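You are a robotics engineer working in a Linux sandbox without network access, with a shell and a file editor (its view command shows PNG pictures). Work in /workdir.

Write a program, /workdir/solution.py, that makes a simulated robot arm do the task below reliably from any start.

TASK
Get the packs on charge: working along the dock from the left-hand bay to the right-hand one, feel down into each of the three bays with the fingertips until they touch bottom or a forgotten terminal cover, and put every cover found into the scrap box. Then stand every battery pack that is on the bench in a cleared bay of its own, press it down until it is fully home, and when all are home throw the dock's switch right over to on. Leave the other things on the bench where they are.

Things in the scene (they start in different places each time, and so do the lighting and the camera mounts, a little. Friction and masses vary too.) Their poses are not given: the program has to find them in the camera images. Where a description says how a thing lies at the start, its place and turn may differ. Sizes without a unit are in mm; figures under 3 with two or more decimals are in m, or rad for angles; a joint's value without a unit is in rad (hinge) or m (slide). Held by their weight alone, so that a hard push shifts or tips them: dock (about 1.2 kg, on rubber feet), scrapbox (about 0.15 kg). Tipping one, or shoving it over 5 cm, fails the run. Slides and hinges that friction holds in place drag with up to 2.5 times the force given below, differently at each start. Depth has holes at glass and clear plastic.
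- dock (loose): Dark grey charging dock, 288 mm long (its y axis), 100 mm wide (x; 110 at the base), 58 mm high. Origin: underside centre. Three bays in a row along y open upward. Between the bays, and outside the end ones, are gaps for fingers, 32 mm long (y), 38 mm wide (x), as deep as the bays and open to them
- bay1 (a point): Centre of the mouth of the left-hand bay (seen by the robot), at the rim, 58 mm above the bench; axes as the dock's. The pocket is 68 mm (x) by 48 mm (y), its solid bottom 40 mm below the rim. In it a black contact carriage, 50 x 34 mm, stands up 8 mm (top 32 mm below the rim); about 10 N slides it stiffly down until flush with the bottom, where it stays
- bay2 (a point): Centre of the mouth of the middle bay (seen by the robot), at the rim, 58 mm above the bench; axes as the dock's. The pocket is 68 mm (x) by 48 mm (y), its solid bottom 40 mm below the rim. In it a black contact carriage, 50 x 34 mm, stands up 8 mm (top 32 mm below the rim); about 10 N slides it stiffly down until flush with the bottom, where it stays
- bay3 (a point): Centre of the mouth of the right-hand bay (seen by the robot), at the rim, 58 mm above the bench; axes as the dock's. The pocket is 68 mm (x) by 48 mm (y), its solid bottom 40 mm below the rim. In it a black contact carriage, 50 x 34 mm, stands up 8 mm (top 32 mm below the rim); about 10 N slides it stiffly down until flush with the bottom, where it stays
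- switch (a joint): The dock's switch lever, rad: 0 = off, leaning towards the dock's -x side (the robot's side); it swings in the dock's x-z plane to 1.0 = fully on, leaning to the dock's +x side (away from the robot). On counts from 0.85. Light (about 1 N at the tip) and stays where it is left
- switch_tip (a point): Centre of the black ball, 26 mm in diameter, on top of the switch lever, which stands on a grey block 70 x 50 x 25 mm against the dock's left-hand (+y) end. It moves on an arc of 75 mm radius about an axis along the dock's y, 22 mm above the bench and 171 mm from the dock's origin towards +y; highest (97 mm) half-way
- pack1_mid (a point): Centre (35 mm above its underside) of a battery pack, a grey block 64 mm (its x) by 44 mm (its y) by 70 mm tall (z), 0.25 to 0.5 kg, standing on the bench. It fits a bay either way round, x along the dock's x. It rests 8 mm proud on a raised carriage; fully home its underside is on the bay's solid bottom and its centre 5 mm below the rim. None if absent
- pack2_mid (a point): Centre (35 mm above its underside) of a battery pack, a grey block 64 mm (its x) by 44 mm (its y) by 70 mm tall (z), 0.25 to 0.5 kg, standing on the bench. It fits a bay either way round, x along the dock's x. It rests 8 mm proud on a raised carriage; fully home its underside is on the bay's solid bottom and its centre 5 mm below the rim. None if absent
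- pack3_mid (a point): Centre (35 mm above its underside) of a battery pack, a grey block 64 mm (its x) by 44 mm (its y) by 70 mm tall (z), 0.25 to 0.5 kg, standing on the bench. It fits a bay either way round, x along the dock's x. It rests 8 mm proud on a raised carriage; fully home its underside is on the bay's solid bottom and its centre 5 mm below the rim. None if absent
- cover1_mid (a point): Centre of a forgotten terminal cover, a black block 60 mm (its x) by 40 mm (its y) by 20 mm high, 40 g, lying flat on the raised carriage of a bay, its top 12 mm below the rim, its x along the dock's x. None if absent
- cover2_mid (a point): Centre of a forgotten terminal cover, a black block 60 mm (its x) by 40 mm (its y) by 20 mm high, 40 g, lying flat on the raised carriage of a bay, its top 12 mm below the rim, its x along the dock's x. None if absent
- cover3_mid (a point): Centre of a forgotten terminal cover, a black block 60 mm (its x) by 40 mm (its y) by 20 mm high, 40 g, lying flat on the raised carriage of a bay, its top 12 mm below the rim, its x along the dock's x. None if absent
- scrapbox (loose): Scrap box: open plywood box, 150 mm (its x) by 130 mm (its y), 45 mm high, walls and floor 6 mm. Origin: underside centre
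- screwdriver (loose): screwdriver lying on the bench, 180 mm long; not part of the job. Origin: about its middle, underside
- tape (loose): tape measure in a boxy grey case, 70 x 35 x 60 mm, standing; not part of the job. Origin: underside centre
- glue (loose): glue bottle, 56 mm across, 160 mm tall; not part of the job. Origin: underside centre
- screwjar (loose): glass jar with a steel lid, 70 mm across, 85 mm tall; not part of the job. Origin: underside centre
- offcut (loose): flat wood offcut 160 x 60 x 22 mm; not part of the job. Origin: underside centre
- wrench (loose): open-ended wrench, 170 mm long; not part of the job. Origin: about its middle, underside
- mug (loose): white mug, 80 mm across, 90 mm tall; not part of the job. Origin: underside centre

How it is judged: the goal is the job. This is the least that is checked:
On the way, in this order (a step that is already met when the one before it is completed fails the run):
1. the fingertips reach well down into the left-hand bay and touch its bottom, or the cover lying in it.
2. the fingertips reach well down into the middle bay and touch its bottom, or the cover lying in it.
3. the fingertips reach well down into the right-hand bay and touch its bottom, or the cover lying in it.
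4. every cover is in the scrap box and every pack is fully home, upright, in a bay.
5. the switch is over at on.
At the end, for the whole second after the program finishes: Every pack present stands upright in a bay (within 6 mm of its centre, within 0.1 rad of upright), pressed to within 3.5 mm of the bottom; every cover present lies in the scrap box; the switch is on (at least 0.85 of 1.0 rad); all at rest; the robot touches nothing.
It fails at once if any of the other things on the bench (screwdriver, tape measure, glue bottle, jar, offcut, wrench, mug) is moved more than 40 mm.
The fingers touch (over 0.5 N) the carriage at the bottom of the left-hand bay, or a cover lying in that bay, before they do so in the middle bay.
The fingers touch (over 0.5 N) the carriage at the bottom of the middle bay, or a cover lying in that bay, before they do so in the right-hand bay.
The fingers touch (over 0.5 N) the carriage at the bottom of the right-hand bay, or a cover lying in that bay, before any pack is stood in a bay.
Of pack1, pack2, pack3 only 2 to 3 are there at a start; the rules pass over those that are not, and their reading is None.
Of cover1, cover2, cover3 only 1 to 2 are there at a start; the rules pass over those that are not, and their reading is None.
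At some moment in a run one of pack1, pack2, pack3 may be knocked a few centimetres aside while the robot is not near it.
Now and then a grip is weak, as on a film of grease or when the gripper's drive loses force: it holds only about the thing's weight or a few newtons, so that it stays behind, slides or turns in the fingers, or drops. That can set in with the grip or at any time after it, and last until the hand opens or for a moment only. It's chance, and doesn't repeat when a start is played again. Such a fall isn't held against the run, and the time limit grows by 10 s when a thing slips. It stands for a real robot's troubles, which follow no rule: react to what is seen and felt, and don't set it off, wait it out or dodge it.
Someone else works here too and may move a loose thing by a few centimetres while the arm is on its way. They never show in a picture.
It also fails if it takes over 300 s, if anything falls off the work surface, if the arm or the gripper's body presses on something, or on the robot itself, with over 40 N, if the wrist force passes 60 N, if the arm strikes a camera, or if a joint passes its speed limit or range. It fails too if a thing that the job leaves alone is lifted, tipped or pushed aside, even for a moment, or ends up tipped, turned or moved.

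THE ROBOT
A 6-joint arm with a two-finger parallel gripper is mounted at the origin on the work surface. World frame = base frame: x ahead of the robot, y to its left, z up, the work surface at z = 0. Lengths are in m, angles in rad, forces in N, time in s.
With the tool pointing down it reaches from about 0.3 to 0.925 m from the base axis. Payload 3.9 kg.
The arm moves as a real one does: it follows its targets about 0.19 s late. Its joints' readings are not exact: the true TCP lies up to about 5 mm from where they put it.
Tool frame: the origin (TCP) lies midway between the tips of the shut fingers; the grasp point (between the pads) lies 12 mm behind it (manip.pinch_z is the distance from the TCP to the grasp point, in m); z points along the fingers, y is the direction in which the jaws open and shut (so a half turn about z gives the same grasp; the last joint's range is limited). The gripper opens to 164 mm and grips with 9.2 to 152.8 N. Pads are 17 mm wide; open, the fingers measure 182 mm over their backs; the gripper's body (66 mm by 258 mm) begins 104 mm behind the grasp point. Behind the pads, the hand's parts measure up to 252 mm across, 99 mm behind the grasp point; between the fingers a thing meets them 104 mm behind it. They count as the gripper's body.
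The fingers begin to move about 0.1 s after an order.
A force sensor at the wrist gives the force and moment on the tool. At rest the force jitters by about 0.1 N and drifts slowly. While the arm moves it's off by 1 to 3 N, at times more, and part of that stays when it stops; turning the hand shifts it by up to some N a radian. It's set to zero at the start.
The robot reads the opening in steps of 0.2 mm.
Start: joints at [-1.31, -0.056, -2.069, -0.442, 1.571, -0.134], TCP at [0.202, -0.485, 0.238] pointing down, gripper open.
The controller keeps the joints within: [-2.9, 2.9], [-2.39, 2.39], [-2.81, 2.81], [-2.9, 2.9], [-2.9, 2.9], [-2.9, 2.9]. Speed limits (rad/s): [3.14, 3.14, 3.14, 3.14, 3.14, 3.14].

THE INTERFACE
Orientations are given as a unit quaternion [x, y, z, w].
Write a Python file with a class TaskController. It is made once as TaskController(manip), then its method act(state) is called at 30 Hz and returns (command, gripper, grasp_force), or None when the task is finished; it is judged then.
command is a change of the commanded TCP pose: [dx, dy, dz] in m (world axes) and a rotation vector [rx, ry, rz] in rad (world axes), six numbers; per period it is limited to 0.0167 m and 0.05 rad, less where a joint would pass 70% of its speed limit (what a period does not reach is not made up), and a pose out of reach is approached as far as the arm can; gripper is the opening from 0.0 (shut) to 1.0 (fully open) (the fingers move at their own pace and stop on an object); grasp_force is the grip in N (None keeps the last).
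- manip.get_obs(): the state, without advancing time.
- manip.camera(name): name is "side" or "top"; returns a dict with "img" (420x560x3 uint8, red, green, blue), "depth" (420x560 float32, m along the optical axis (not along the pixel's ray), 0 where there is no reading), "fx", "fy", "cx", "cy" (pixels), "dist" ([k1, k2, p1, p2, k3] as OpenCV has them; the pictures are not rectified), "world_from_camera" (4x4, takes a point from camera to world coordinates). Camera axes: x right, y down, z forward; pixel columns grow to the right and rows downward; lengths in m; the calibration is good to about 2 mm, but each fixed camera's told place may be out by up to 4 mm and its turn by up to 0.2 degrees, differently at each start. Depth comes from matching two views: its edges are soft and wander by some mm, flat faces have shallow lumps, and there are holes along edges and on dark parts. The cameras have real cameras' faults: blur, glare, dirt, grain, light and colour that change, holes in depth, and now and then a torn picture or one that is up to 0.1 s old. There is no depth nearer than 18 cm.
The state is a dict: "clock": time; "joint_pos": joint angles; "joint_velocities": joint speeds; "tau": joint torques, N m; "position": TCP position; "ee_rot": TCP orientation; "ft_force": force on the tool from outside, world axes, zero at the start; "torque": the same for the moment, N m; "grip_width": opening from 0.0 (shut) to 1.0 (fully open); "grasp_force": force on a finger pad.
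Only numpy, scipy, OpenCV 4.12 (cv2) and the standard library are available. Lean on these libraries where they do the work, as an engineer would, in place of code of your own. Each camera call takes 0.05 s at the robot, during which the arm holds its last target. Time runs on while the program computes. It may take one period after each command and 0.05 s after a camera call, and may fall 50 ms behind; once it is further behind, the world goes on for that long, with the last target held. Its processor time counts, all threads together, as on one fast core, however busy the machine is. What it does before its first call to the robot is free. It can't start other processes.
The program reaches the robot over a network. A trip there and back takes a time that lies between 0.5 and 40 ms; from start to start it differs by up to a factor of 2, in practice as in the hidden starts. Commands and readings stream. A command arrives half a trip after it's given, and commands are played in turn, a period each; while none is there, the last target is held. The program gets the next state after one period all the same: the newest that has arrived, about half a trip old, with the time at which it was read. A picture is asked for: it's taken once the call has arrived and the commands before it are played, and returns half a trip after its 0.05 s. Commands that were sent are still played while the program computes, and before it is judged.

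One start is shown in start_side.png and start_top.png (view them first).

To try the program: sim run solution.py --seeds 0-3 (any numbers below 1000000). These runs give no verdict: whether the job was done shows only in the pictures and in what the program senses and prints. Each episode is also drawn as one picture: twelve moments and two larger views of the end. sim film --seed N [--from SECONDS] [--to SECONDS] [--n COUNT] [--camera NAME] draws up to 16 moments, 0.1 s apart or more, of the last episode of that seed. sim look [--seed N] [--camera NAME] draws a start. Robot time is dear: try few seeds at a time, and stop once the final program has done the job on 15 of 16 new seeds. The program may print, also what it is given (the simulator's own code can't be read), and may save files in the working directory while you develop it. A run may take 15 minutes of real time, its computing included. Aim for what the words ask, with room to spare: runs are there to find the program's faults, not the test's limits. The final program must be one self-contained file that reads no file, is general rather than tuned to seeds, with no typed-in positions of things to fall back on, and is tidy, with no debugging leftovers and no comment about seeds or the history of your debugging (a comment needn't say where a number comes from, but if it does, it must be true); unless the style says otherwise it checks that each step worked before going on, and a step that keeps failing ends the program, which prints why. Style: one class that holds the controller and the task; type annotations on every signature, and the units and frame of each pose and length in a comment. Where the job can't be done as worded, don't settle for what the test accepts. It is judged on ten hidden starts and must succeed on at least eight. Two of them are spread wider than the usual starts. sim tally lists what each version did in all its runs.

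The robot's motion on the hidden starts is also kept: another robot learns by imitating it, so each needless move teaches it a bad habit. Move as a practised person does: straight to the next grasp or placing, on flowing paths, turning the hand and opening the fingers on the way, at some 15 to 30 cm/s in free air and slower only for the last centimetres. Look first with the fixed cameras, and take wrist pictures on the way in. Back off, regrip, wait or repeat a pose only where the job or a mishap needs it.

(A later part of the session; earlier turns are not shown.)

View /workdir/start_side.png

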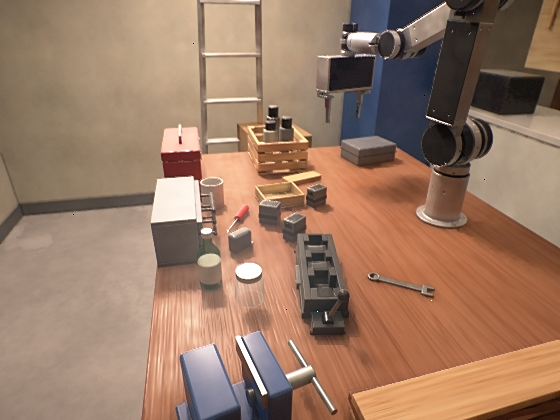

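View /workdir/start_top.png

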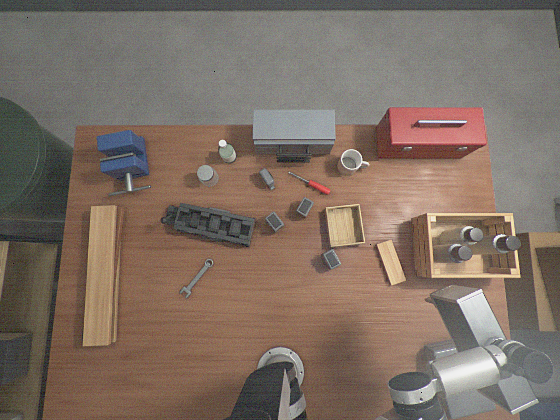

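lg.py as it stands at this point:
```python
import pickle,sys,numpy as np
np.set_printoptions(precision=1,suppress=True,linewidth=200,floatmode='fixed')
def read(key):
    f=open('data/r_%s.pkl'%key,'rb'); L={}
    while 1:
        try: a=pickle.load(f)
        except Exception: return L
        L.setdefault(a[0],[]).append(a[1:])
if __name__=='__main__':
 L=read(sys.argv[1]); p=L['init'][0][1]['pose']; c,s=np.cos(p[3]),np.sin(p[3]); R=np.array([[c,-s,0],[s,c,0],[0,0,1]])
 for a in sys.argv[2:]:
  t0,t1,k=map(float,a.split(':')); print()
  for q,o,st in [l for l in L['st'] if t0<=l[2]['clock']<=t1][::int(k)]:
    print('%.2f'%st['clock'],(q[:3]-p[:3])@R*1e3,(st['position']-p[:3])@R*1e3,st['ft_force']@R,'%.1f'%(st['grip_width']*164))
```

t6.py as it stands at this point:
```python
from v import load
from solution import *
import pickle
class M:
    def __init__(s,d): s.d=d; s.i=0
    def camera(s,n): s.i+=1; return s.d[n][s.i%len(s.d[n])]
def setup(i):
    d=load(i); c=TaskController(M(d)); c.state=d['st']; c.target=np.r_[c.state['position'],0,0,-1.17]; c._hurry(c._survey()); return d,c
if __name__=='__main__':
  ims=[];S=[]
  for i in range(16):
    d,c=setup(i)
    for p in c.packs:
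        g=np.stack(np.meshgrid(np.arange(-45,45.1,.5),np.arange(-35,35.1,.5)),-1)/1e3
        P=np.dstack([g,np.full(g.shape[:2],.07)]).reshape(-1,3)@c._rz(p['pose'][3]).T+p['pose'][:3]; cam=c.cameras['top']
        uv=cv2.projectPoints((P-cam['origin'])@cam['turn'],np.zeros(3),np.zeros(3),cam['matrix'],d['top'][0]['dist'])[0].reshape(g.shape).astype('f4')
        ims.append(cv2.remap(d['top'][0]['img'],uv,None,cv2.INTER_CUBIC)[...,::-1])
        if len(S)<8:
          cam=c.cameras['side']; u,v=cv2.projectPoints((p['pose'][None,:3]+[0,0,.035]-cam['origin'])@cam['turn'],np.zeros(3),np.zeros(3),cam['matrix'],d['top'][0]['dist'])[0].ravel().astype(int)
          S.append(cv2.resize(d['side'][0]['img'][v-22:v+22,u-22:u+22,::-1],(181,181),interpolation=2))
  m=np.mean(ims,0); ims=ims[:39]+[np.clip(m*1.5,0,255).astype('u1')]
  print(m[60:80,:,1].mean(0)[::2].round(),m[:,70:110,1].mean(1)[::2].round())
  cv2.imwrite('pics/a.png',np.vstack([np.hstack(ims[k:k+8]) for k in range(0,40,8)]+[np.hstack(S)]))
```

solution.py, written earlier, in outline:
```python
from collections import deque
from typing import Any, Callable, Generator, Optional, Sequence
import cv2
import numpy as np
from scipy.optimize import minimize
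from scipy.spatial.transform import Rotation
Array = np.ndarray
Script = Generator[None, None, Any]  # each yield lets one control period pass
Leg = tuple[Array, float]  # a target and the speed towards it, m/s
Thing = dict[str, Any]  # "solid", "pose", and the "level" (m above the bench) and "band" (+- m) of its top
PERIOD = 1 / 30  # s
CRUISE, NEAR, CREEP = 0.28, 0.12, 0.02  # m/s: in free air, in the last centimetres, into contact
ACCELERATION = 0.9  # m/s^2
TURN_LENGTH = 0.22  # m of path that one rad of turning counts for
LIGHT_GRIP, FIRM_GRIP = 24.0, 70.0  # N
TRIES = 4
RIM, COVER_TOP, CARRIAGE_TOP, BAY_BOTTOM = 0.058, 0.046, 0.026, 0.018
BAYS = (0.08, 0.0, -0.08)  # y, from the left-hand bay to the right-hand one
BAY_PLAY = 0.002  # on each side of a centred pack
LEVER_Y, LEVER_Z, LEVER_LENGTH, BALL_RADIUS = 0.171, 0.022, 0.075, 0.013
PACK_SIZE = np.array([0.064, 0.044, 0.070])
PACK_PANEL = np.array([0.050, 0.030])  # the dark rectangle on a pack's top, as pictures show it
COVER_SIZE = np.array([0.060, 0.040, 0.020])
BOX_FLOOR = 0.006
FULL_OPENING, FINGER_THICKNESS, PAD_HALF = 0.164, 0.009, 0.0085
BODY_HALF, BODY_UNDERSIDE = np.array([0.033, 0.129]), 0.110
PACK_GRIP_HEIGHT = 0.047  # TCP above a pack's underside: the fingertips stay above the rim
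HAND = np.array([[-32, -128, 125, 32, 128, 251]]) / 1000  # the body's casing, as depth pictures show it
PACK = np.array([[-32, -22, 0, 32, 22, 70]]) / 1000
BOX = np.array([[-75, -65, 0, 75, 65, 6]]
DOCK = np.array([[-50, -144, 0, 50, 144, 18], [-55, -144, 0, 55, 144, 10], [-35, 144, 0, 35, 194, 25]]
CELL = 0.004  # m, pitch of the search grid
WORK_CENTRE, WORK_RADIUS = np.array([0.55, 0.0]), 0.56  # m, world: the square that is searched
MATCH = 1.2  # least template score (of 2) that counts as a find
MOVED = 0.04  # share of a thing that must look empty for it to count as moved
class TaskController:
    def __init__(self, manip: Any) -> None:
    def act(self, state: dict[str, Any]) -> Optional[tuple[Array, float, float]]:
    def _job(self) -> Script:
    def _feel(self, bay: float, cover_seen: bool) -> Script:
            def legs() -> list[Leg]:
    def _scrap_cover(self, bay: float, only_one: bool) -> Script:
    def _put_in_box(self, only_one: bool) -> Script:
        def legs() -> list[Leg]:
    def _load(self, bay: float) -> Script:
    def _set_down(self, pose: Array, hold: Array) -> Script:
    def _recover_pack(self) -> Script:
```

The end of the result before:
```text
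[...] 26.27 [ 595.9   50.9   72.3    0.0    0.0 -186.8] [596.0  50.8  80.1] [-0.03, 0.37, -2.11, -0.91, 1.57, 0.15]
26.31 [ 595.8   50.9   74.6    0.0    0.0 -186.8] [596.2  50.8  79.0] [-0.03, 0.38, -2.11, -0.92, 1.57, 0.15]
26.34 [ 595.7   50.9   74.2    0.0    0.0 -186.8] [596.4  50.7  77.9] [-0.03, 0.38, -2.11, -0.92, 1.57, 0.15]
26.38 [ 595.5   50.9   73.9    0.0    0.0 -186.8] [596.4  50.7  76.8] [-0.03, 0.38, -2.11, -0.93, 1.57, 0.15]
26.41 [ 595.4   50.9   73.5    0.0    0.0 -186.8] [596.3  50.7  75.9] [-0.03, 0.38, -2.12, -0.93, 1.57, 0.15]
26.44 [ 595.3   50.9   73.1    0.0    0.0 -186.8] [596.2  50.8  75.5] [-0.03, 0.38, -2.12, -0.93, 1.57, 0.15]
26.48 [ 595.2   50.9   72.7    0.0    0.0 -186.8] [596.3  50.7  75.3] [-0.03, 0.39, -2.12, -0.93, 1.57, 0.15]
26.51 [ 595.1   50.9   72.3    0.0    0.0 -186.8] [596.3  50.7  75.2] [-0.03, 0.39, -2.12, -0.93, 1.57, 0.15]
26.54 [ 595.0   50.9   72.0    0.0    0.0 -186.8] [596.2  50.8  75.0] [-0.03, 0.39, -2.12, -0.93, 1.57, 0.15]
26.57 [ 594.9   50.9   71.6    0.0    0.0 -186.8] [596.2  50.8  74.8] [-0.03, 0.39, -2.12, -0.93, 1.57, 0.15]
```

```bash
cd /workdir; cat > t9.py <<'E'
import sys,glob
from lg import *
from solution import *
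for key in ['60_12','53_22','41_15','50_18','44_14','56_14','50_24']:
    L=read(key); c=TaskController(None); c.cameras,c.dock,c.box,packs=L['init'][0]; print(key)
    P=L['pic']
    for a,b in zip(P,P[1:]):
        if b[0]=='side' and a[1]['clock']!=b[1]['clock'] and b[1]['clock']>1:
            st=b[1]; V={'side':b[3]}; w=st['grip_width']*164; g=np.r_[st['position'],b[2][5]]
            if 42<w<46 or 62<w<65:
                h=g
                for _ in range(3): h=c._hurry(c._fit(V,HAND,h,(0,1,2,3)))
                p=h-[0,0,.0475,0]
                for _ in range(2): p=c._hurry(c._fit(V,PACK,p,(0,1,2)))
                print('  held %.1f'%st['clock'],c._local(h,p[:3])*1e3,c._evidence(V,PACK,p)*100,c._evidence(V,HAND,h)*100,(h-g)*1e3)
            elif w>50:
                k=min(packs,key=lambda k:np.linalg.norm(k['pose'][:2]-b[2][:2])); p=c._hurry(c._fit(V,PACK,k['pose']))
                print('  pick %.1f'%st['clock'],c._evidence(V,PACK,k['pose'])*100,(p-k['pose'])*1e3,c._evidence(V,PACK,p)*100)
E
python t9.py; python lg.py 60_12 28.0:29.2:2; python lg.py 53_22 21.0:22.4:3
```

```text
60_12
  pick 14.4 [42.6  1.1] [ 2.2 -2.8  0.0  1.3] [42.5  0.0]
  held 17.5 [  1.3  -0.9 -50.5] [80.7  0.0] [77.0  0.1] [-0.4  7.1  1.4 44.5]
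  pick 21.5 [86.8  0.0] [ 0.4 -0.1  0.0 20.3] [87.1  0.0]
  held 24.3 [  2.0  -0.8 -49.3] [76.5  0.4] [82.6  0.0] [  -2.4    6.6    0.3 -129.7]
53_22
  pick 17.3 [96.9  0.0] [ 1.2 -0.8  0.0  4.7] [96.9  0.0]
  held 19.8 [ -1.0  -1.0 -48.7] [81.2  0.0] [81.4  0.0] [  5.3 -12.5   0.8  12.0]
  pick 25.9 [91.3  0.0] [ -0.2  -3.0   0.0 -88.7] [93.4  0.0]
  held 29.1 [ -2.2  -0.6 -49.8] [81.6  0.0] [86.3  0.0] [-0.3  4.0  0.7 83.2]
41_15
  pick 13.8 [36.5  0.3] [ -2.7  13.4   0.0 -51.6] [94.1  0.0]
  held 16.9 [  4.0   0.7 -48.6] [84.1  0.0] [92.0  0.0] [ 0.2  6.9  0.4 59.1]
  pick 24.4 [ 1.1 49.0] [ -1.1   0.9   0.0 147.2] [ 1.1 48.1]
  held 27.1 [  0.1  -0.2 -47.8] [78.6  0.9] [89.4  0.0] [-3.7  4.5  0.6 30.9]
50_18
  pick 16.2 [91.4  0.0] [-1.4 -2.7  0.0 -9.8] [94.1  0.0]
  held 19.1 [ -3.1  -1.9 -50.3] [74.6  0.1] [85.6  0.0] [-4.9 -3.8  2.2 11.4]
  pick 23.3 [93.1  0.0] [-0.3 -1.6  0.0 43.4] [92.8  0.0]
  held 26.4 [ -2.7  -1.7 -50.1] [84.3  0.0] [82.0  0.0] [ -5.6  -4.0   1.6 -13.4]
  pick 30.9 [94.4  0.0] [ -0.6  -1.8   0.0 -38.6] [95.4  0.0]
  held 34.1 [ -6.0  -0.7 -49.7] [82.8  0.0] [87.3  0.0] [-2.3  6.5  2.1 73.4]
44_14
  held 22.4 [ -3.0  -8.8 -43.9] [ 1.4 56.5] [82.1  0.0] [  6.8  -0.5   0.9 105.8]
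  held 25.4 [ -1.6  -1.3 -48.6] [81.3  0.3] [84.7  0.0] [  3.3   7.3   0.4 -47.5]
  pick 29.5 [38.7 36.2] [-11.7 -10.2   0.0  59.4] [77.5  6.2]
  held 32.5 [ -1.8  -0.5 -50.8] [79.5  0.0] [92.3  0.0] [ 6.1  7.2  1.2 18.7]
  pick 36.8 [94.5  0.0] [ 1.7  1.2  0.0 46.1] [95.9  0.0]
  held 39.7 [  0.7  -0.1 -47.7] [83.3  0.0] [91.7  0.0] [ 3.2  7.3  0.3 60.7]
56_14
  pick 13.8 [85.3  1.0] [  2.8   1.6   0.0 -36.4] [89.3  0.0]
  held 17.2 [ -1.3   0.8 -48.8] [87.8  0.0] [81.2  0.0] [ 4.0  2.8 -0.5 40.2]
  pick 21.5 [11.7 78.7] [   2.1   -2.4    0.0 -208.7] [13.0 72.3]
  pick 22.0 [12.2 76.1] [   3.2   -2.8    0.0 -262.6] [13.1 69.4]
  held 24.6 [ -1.5   0.9 -48.4] [79.5  0.0] [84.8  0.0] [ -0.5  -3.0  -0.9 226.2]
50_24
  pick 14.6 [96.2  0.0] [ -1.2   2.3   0.0 -24.7] [96.9  0.0]
  held 18.4 [ -2.0  -1.3 -50.5] [76.6  1.0] [79.2  0.0] [-1.8  5.7 -0.4 19.3]
  pick 22.8 [91.8  0.0] [-1.3 -0.7  0.0 -4.2] [94.9  0.0]
  held 26.0 [ -4.6  -0.7 -49.3] [79.3  0.5] [83.0  0.0] [  0.9 -12.3   0.9  38.1]

28.01 [  3.4 -79.2 109.4] [  3.4 -79.3 109.5] [ 0.4 -0.1  0.0] 11.2
28.07 [  3.4 -79.2 107.9] [  3.4 -79.3 109.6] [ 0.3 -0.1 -0.1] 3.1
28.14 [  3.4 -79.2 104.9] [  3.5 -79.3 109.6] [ 0.3 -0.1 -0.0] 0.7
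28.21 [  3.4 -79.2 101.9] [  3.5 -79.3 109.6] [-0.4 -0.2  0.0] 0.4
28.27 [  3.4 -79.2  98.9] [  4.3 -79.2 109.2] [ 0.9 -0.4  0.9] 0.4
28.34 [  3.4 -79.2  95.9] [  4.6 -79.1 107.4] [ 0.9 -0.7  0.9] 0.4
28.41 [  3.4 -79.2  94.9] [  4.3 -79.2 104.4] [0.7 0.2 1.2] 0.4
28.48 [  3.4 -79.2  93.9] [  4.0 -79.2 101.3] [ 0.4  0.2 -0.5] 0.4
28.54 [  3.4 -79.2  92.9] [  3.7 -79.3  98.6] [ 0.2  0.4 -0.5] 0.4
28.61 [  3.4 -79.2  91.9] [  3.6 -79.3  96.7] [0.1 0.3 0.1] 0.4
28.68 [  3.4 -79.2  90.9] [  3.6 -79.3  95.2] [ 0.4 -0.3  0.3] 0.4
28.74 [  3.4 -79.2  89.9] [  3.6 -79.3  94.0] [ 0.8 -0.3  0.2] 0.4
28.81 [  3.4 -79.2  89.5] [  3.6 -79.3  92.9] [ 0.5  0.3 -0.2] 0.4
28.88 [  3.4 -79.2  89.2] [  3.6 -79.3  91.8] [0.4 0.1 0.1] 0.4
28.94 [  3.4 -79.2  88.9] [  4.0 -79.2  91.5] [-3.3 -0.7  9.4] 0.4
29.01 [  4.2 -79.2  96.5] [  4.4 -79.1  91.5] [-8.2 -1.4 17.6] 0.4
29.07 [  4.2 -79.2 107.7] [  4.7 -79.1  91.5] [-8.7 -1.7 19.2] 0.4
29.14 [  4.0 -78.4 118.8] [  3.6 -79.3  91.6] [ 0.4  0.6 -1.9] 0.4

21.02 [ 3.3  1.2 93.2] [  3.4   1.0 101.7] [-0.1 -0.5 -1.9] 43.7
21.12 [ 3.3  1.2 88.7] [ 3.4  1.1 98.6] [ 0.5 -0.1 -2.4] 43.7
21.22 [ 3.3  1.2 84.2] [ 3.4  1.0 94.5] [ 0.8 -0.7 -1.9] 43.9
21.32 [ 3.3  1.2 79.7] [ 3.3  1.0 90.1] [ 1.3  0.5 -2.5] 43.7
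21.42 [ 3.3  1.2 75.2] [ 3.3  1.0 85.6] [ 0.3 -0.0 -2.4] 43.7
21.52 [ 3.3  1.2 72.7] [ 3.3  1.0 81.2] [ 0.1 -0.5 -3.1] 43.7
21.62 [ 3.2  1.2 72.6] [ 3.4  1.0 77.0] [-4.2 -1.5  5.8] 43.7
21.72 [ 2.8  1.1 71.6] [ 3.6  1.1 74.7] [-5.2 -2.3  6.2] 43.7
21.82 [ 2.5  1.1 70.5] [ 3.6  1.1 73.6] [-4.4 -2.3  6.7] 43.7
21.92 [ 2.3  1.1 69.3] [ 3.5  1.1 72.7] [-4.1 -2.3  6.7] 43.7
22.02 [ 2.0  1.0 68.3] [ 3.4  1.1 71.8] [-4.3 -2.9  8.5] 43.7
22.12 [ 3.7  1.1 72.7] [ 3.7  1.1 71.7] [-18.0  -8.2  31.6] 43.7
22.22 [ 3.7  1.1 72.7] [ 3.8  1.2 71.6] [-20.1  -9.3  36.1] 43.7
22.32 [ 3.7  1.1 72.7] [ 3.1  0.9 71.4] [-0.4  0.6  0.1] 46.8
```

```bash
cd /workdir; python lg.py 60_12 24.2:25.35:1 | cut -d']' -f1,3,4; python lg.py 53_22 19.8:21:1| cut -d']' -f1,3,4; python - <<'E'
from t6 import *
R=[]
for i in range(16):
    d,c=setup(i); c._depth('side',3)
    for p in c.packs:
        q=c._hurry(c._fit({'side':c._depth('side',3)},PACK,p['pose']))
        if c._evidence({'side':c._depth('side',3)},PACK,q)[0]<.9 or abs(q[3])>.6: continue
        P=np.array([[x,.022,z] for z in np.arange(0,.071,.003) for x in(-.015,0,.015)])
        b=c._brightness('side',P@c._rz(q[3]).T+q[:3]).reshape(-1,3).mean(1); R.append(b/np.median(b))
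print(len(R),dict(zip(range(0,71,3),np.median(R,0).round(2).tolist())))
E
```

```text

24.20 [   1.8 -114.4  179.7] [ 1.1  0.4 -3.9] 43.7
24.23 [   1.9 -106.6  178.0] [ 0.6  0.8 -4.0] 43.7
24.27 [  2.0 -99.1 175.7] [-0.2 -0.4 -4.2] 43.7
24.38 [  2.1 -92.7 172.8] [ 1.1  1.1 -3.8] 43.9
24.41 [  2.2 -87.3 169.2] [ 0.4  3.0 -5.3] 43.9
24.44 [  2.3 -83.3 165.2] [ 0.9  0.3 -4.5] 43.9
24.48 [  2.3 -80.7 160.8] [ 1.3  0.1 -3.7] 43.9
24.51 [  2.3 -79.4 156.0] [-0.2  0.3 -3.1] 43.9
24.54 [  2.3 -79.2 151.6] [-0.6  1.0 -2.4] 43.9
24.57 [  2.3 -79.2 147.6] [-1.2  2.3 -4.4] 43.9
24.61 [  2.3 -79.2 143.6] [ 0.1  2.9 -2.6] 43.9
24.64 [  2.3 -79.2 139.6] [ 0.1  2.0 -3.1] 43.9
24.68 [  2.3 -79.2 135.6] [ 0.7  3.2 -3.9] 43.9
24.71 [  2.3 -79.2 131.6] [ 0.7  2.8 -3.5] 43.9
24.74 [  2.3 -79.2 127.6] [ 1.3  1.6 -4.0] 43.9
24.77 [  2.3 -79.2 123.6] [ 1.2  1.3 -2.9] 43.9
24.81 [  2.3 -79.2 119.6] [ 0.6  0.1 -2.8] 43.9
24.84 [  2.3 -79.2 116.4] [ 0.5  0.1 -3.1] 43.9
24.88 [  2.3 -79.2 114.1] [ 0.1 -0.1 -3.3] 43.9
24.91 [  2.3 -79.2 112.8] [ 0.2 -0.4 -4.2] 43.9
24.94 [  2.3 -79.2 112.1] [ 0.6 -0.9 -4.4] 43.9
24.98 [  2.3 -79.2 111.5] [ 0.4 -1.4 -4.1] 43.9
25.01 [  2.3 -79.2 110.8] [ 0.3 -1.4 -4.5] 43.9
25.04 [  2.3 -79.2 110.8] [ 1.0 -1.1 -5.9] 43.9
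25.07 [  2.3 -79.2 110.4] [ 1.0 -0.5 -5.1] 43.9
25.11 [  2.3 -79.2 109.7] [ 0.8  0.0 -4.8] 43.7
25.14 [  2.3 -79.2 109.0] [ 0.5  0.4 -4.4] 43.4
25.18 [  2.3 -79.2 108.4] [ 0.5  0.2 -4.3] 43.4
25.21 [  2.3 -79.2 107.7] [ 0.6  0.7 -3.8] 43.4
25.24 [  2.3 -79.2 107.0] [ 0.3  0.3 -3.7] 43.4
25.27 [  2.3 -79.2 106.4] [ 0.2  0.5 -3.8] 43.4
25.31 [  2.3 -79.2 105.7] [ 0.3  0.0 -3.7] 43.4
25.34 [  2.3 -79.2 105.0] [ 0.6 -0.1 -4.2] 43.4

19.82 [ 14.7 -16.6 145.8] [ 0.9  0.8 -2.8] 43.7
19.92 [ 10.8 -10.5 142.7] [-0.2  2.6 -3.6] 43.9
19.95 [  7.6  -5.6 139.0] [-1.3  1.2 -4.2] 43.9
19.98 [  5.3  -2.0 134.8] [-0.2 -0.8 -2.2] 43.9
20.02 [  3.9   0.2 130.3] [ 0.8 -0.8 -2.4] 43.9
20.05 [  3.3   1.1 126.1] [-1.1 -0.7 -1.5] 43.9
20.08 [  3.3   1.2 122.5] [-1.6 -0.5 -0.5] 43.9
20.12 [  3.3   1.2 118.6] [-1.5 -0.5 -1.0] 43.9
20.15 [  3.3   1.2 115.6] [-1.4  0.8 -2.3] 43.9
20.18 [  3.3   1.2 113.6] [-1.0  0.8 -2.9] 43.9
20.22 [  3.3   1.2 112.6] [-1.0  0.9 -3.3] 43.9
20.25 [  3.3   1.2 111.9] [-0.5  1.3 -3.3] 43.9
20.28 [  3.3   1.2 111.2] [-0.9  0.6 -4.7] 43.9
20.32 [  3.3   1.2 110.7] [-0.4  0.3 -4.3] 43.9
20.35 [  3.3   1.2 110.1] [ 0.4 -0.6 -4.3] 43.9
20.38 [  3.3   1.2 109.4] [ 0.4 -0.0 -3.9] 43.7
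20.42 [  3.3   1.2 108.8] [-0.1 -0.1 -4.5] 43.7
20.45 [  3.3   1.2 108.1] [-0.1 -0.1 -3.6] 43.7
20.48 [  3.3   1.2 107.4] [ 0.1  0.3 -3.1] 43.7
20.52 [  3.3   1.2 106.8] [ 0.3  0.2 -3.2] 43.7
20.55 [  3.3   1.2 106.1] [-0.0 -0.1 -2.9] 43.7
20.58 [  3.3   1.2 105.4] [ 0.2 -0.2 -2.9] 43.7
20.62 [  3.3   1.2 104.8] [ 0.0 -0.4 -3.2] 43.7
20.65 [  3.3   1.2 104.1] [ 0.1 -1.0 -3.4] 43.7
20.68 [  3.3   1.2 103.4] [-0.1 -0.8 -3.2] 43.7
20.72 [  3.3   1.2 102.8] [-0.1 -1.2 -3.1] 43.7
20.75 [  3.3   1.2 102.1] [ 0.1 -0.8 -3.3] 43.7
20.78 [  3.3   1.2 101.4] [-0.0 -0.6 -3.5] 43.7
20.82 [  3.3   1.2 100.8] [-0.3 -1.0 -3.8] 43.7
20.85 [  3.3   1.2 100.7] [ 0.2 -0.4 -2.8] 43.7
20.88 [ 3.3  1.2 99.2] [ 0.1 -1.0 -2.8] 43.7
20.92 [ 3.3  1.2 97.7] [ 0.1 -0.6 -2.7] 43.7
20.95 [ 3.3  1.2 96.2] [ 0.3 -0.6 -2.7] 43.7
20.98 [ 3.3  1.2 94.7] [ 0.3 -0.6 -2.4] 43.7
24 {0: 1.0499999523162842, 3: 0.8899999856948853, 6: 0.8399999737739563, 9: 0.8799999952316284, 12: 0.9300000071525574, 15: 0.9900000095367432, 18: 1.0299999713897705, 21: 0.949999988079071, 24: 0.6899999976158142, 27: 0.550000011920929, 30: 0.5199999809265137, 33: 0.550000011920929, 36: 0.7400000095367432, 39: 1.0, 42: 1.0800000429153442, 45: 1.0700000524520874, 48: 1.059999942779541, 51: 1.059999942779541, 54: 1.059999942779541, 57: 1.0499999523162842, 60: 1.0199999809265137, 63: 1.0199999809265137, 66: 1.2000000476837158, 69: 1.6399999856948853}
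```

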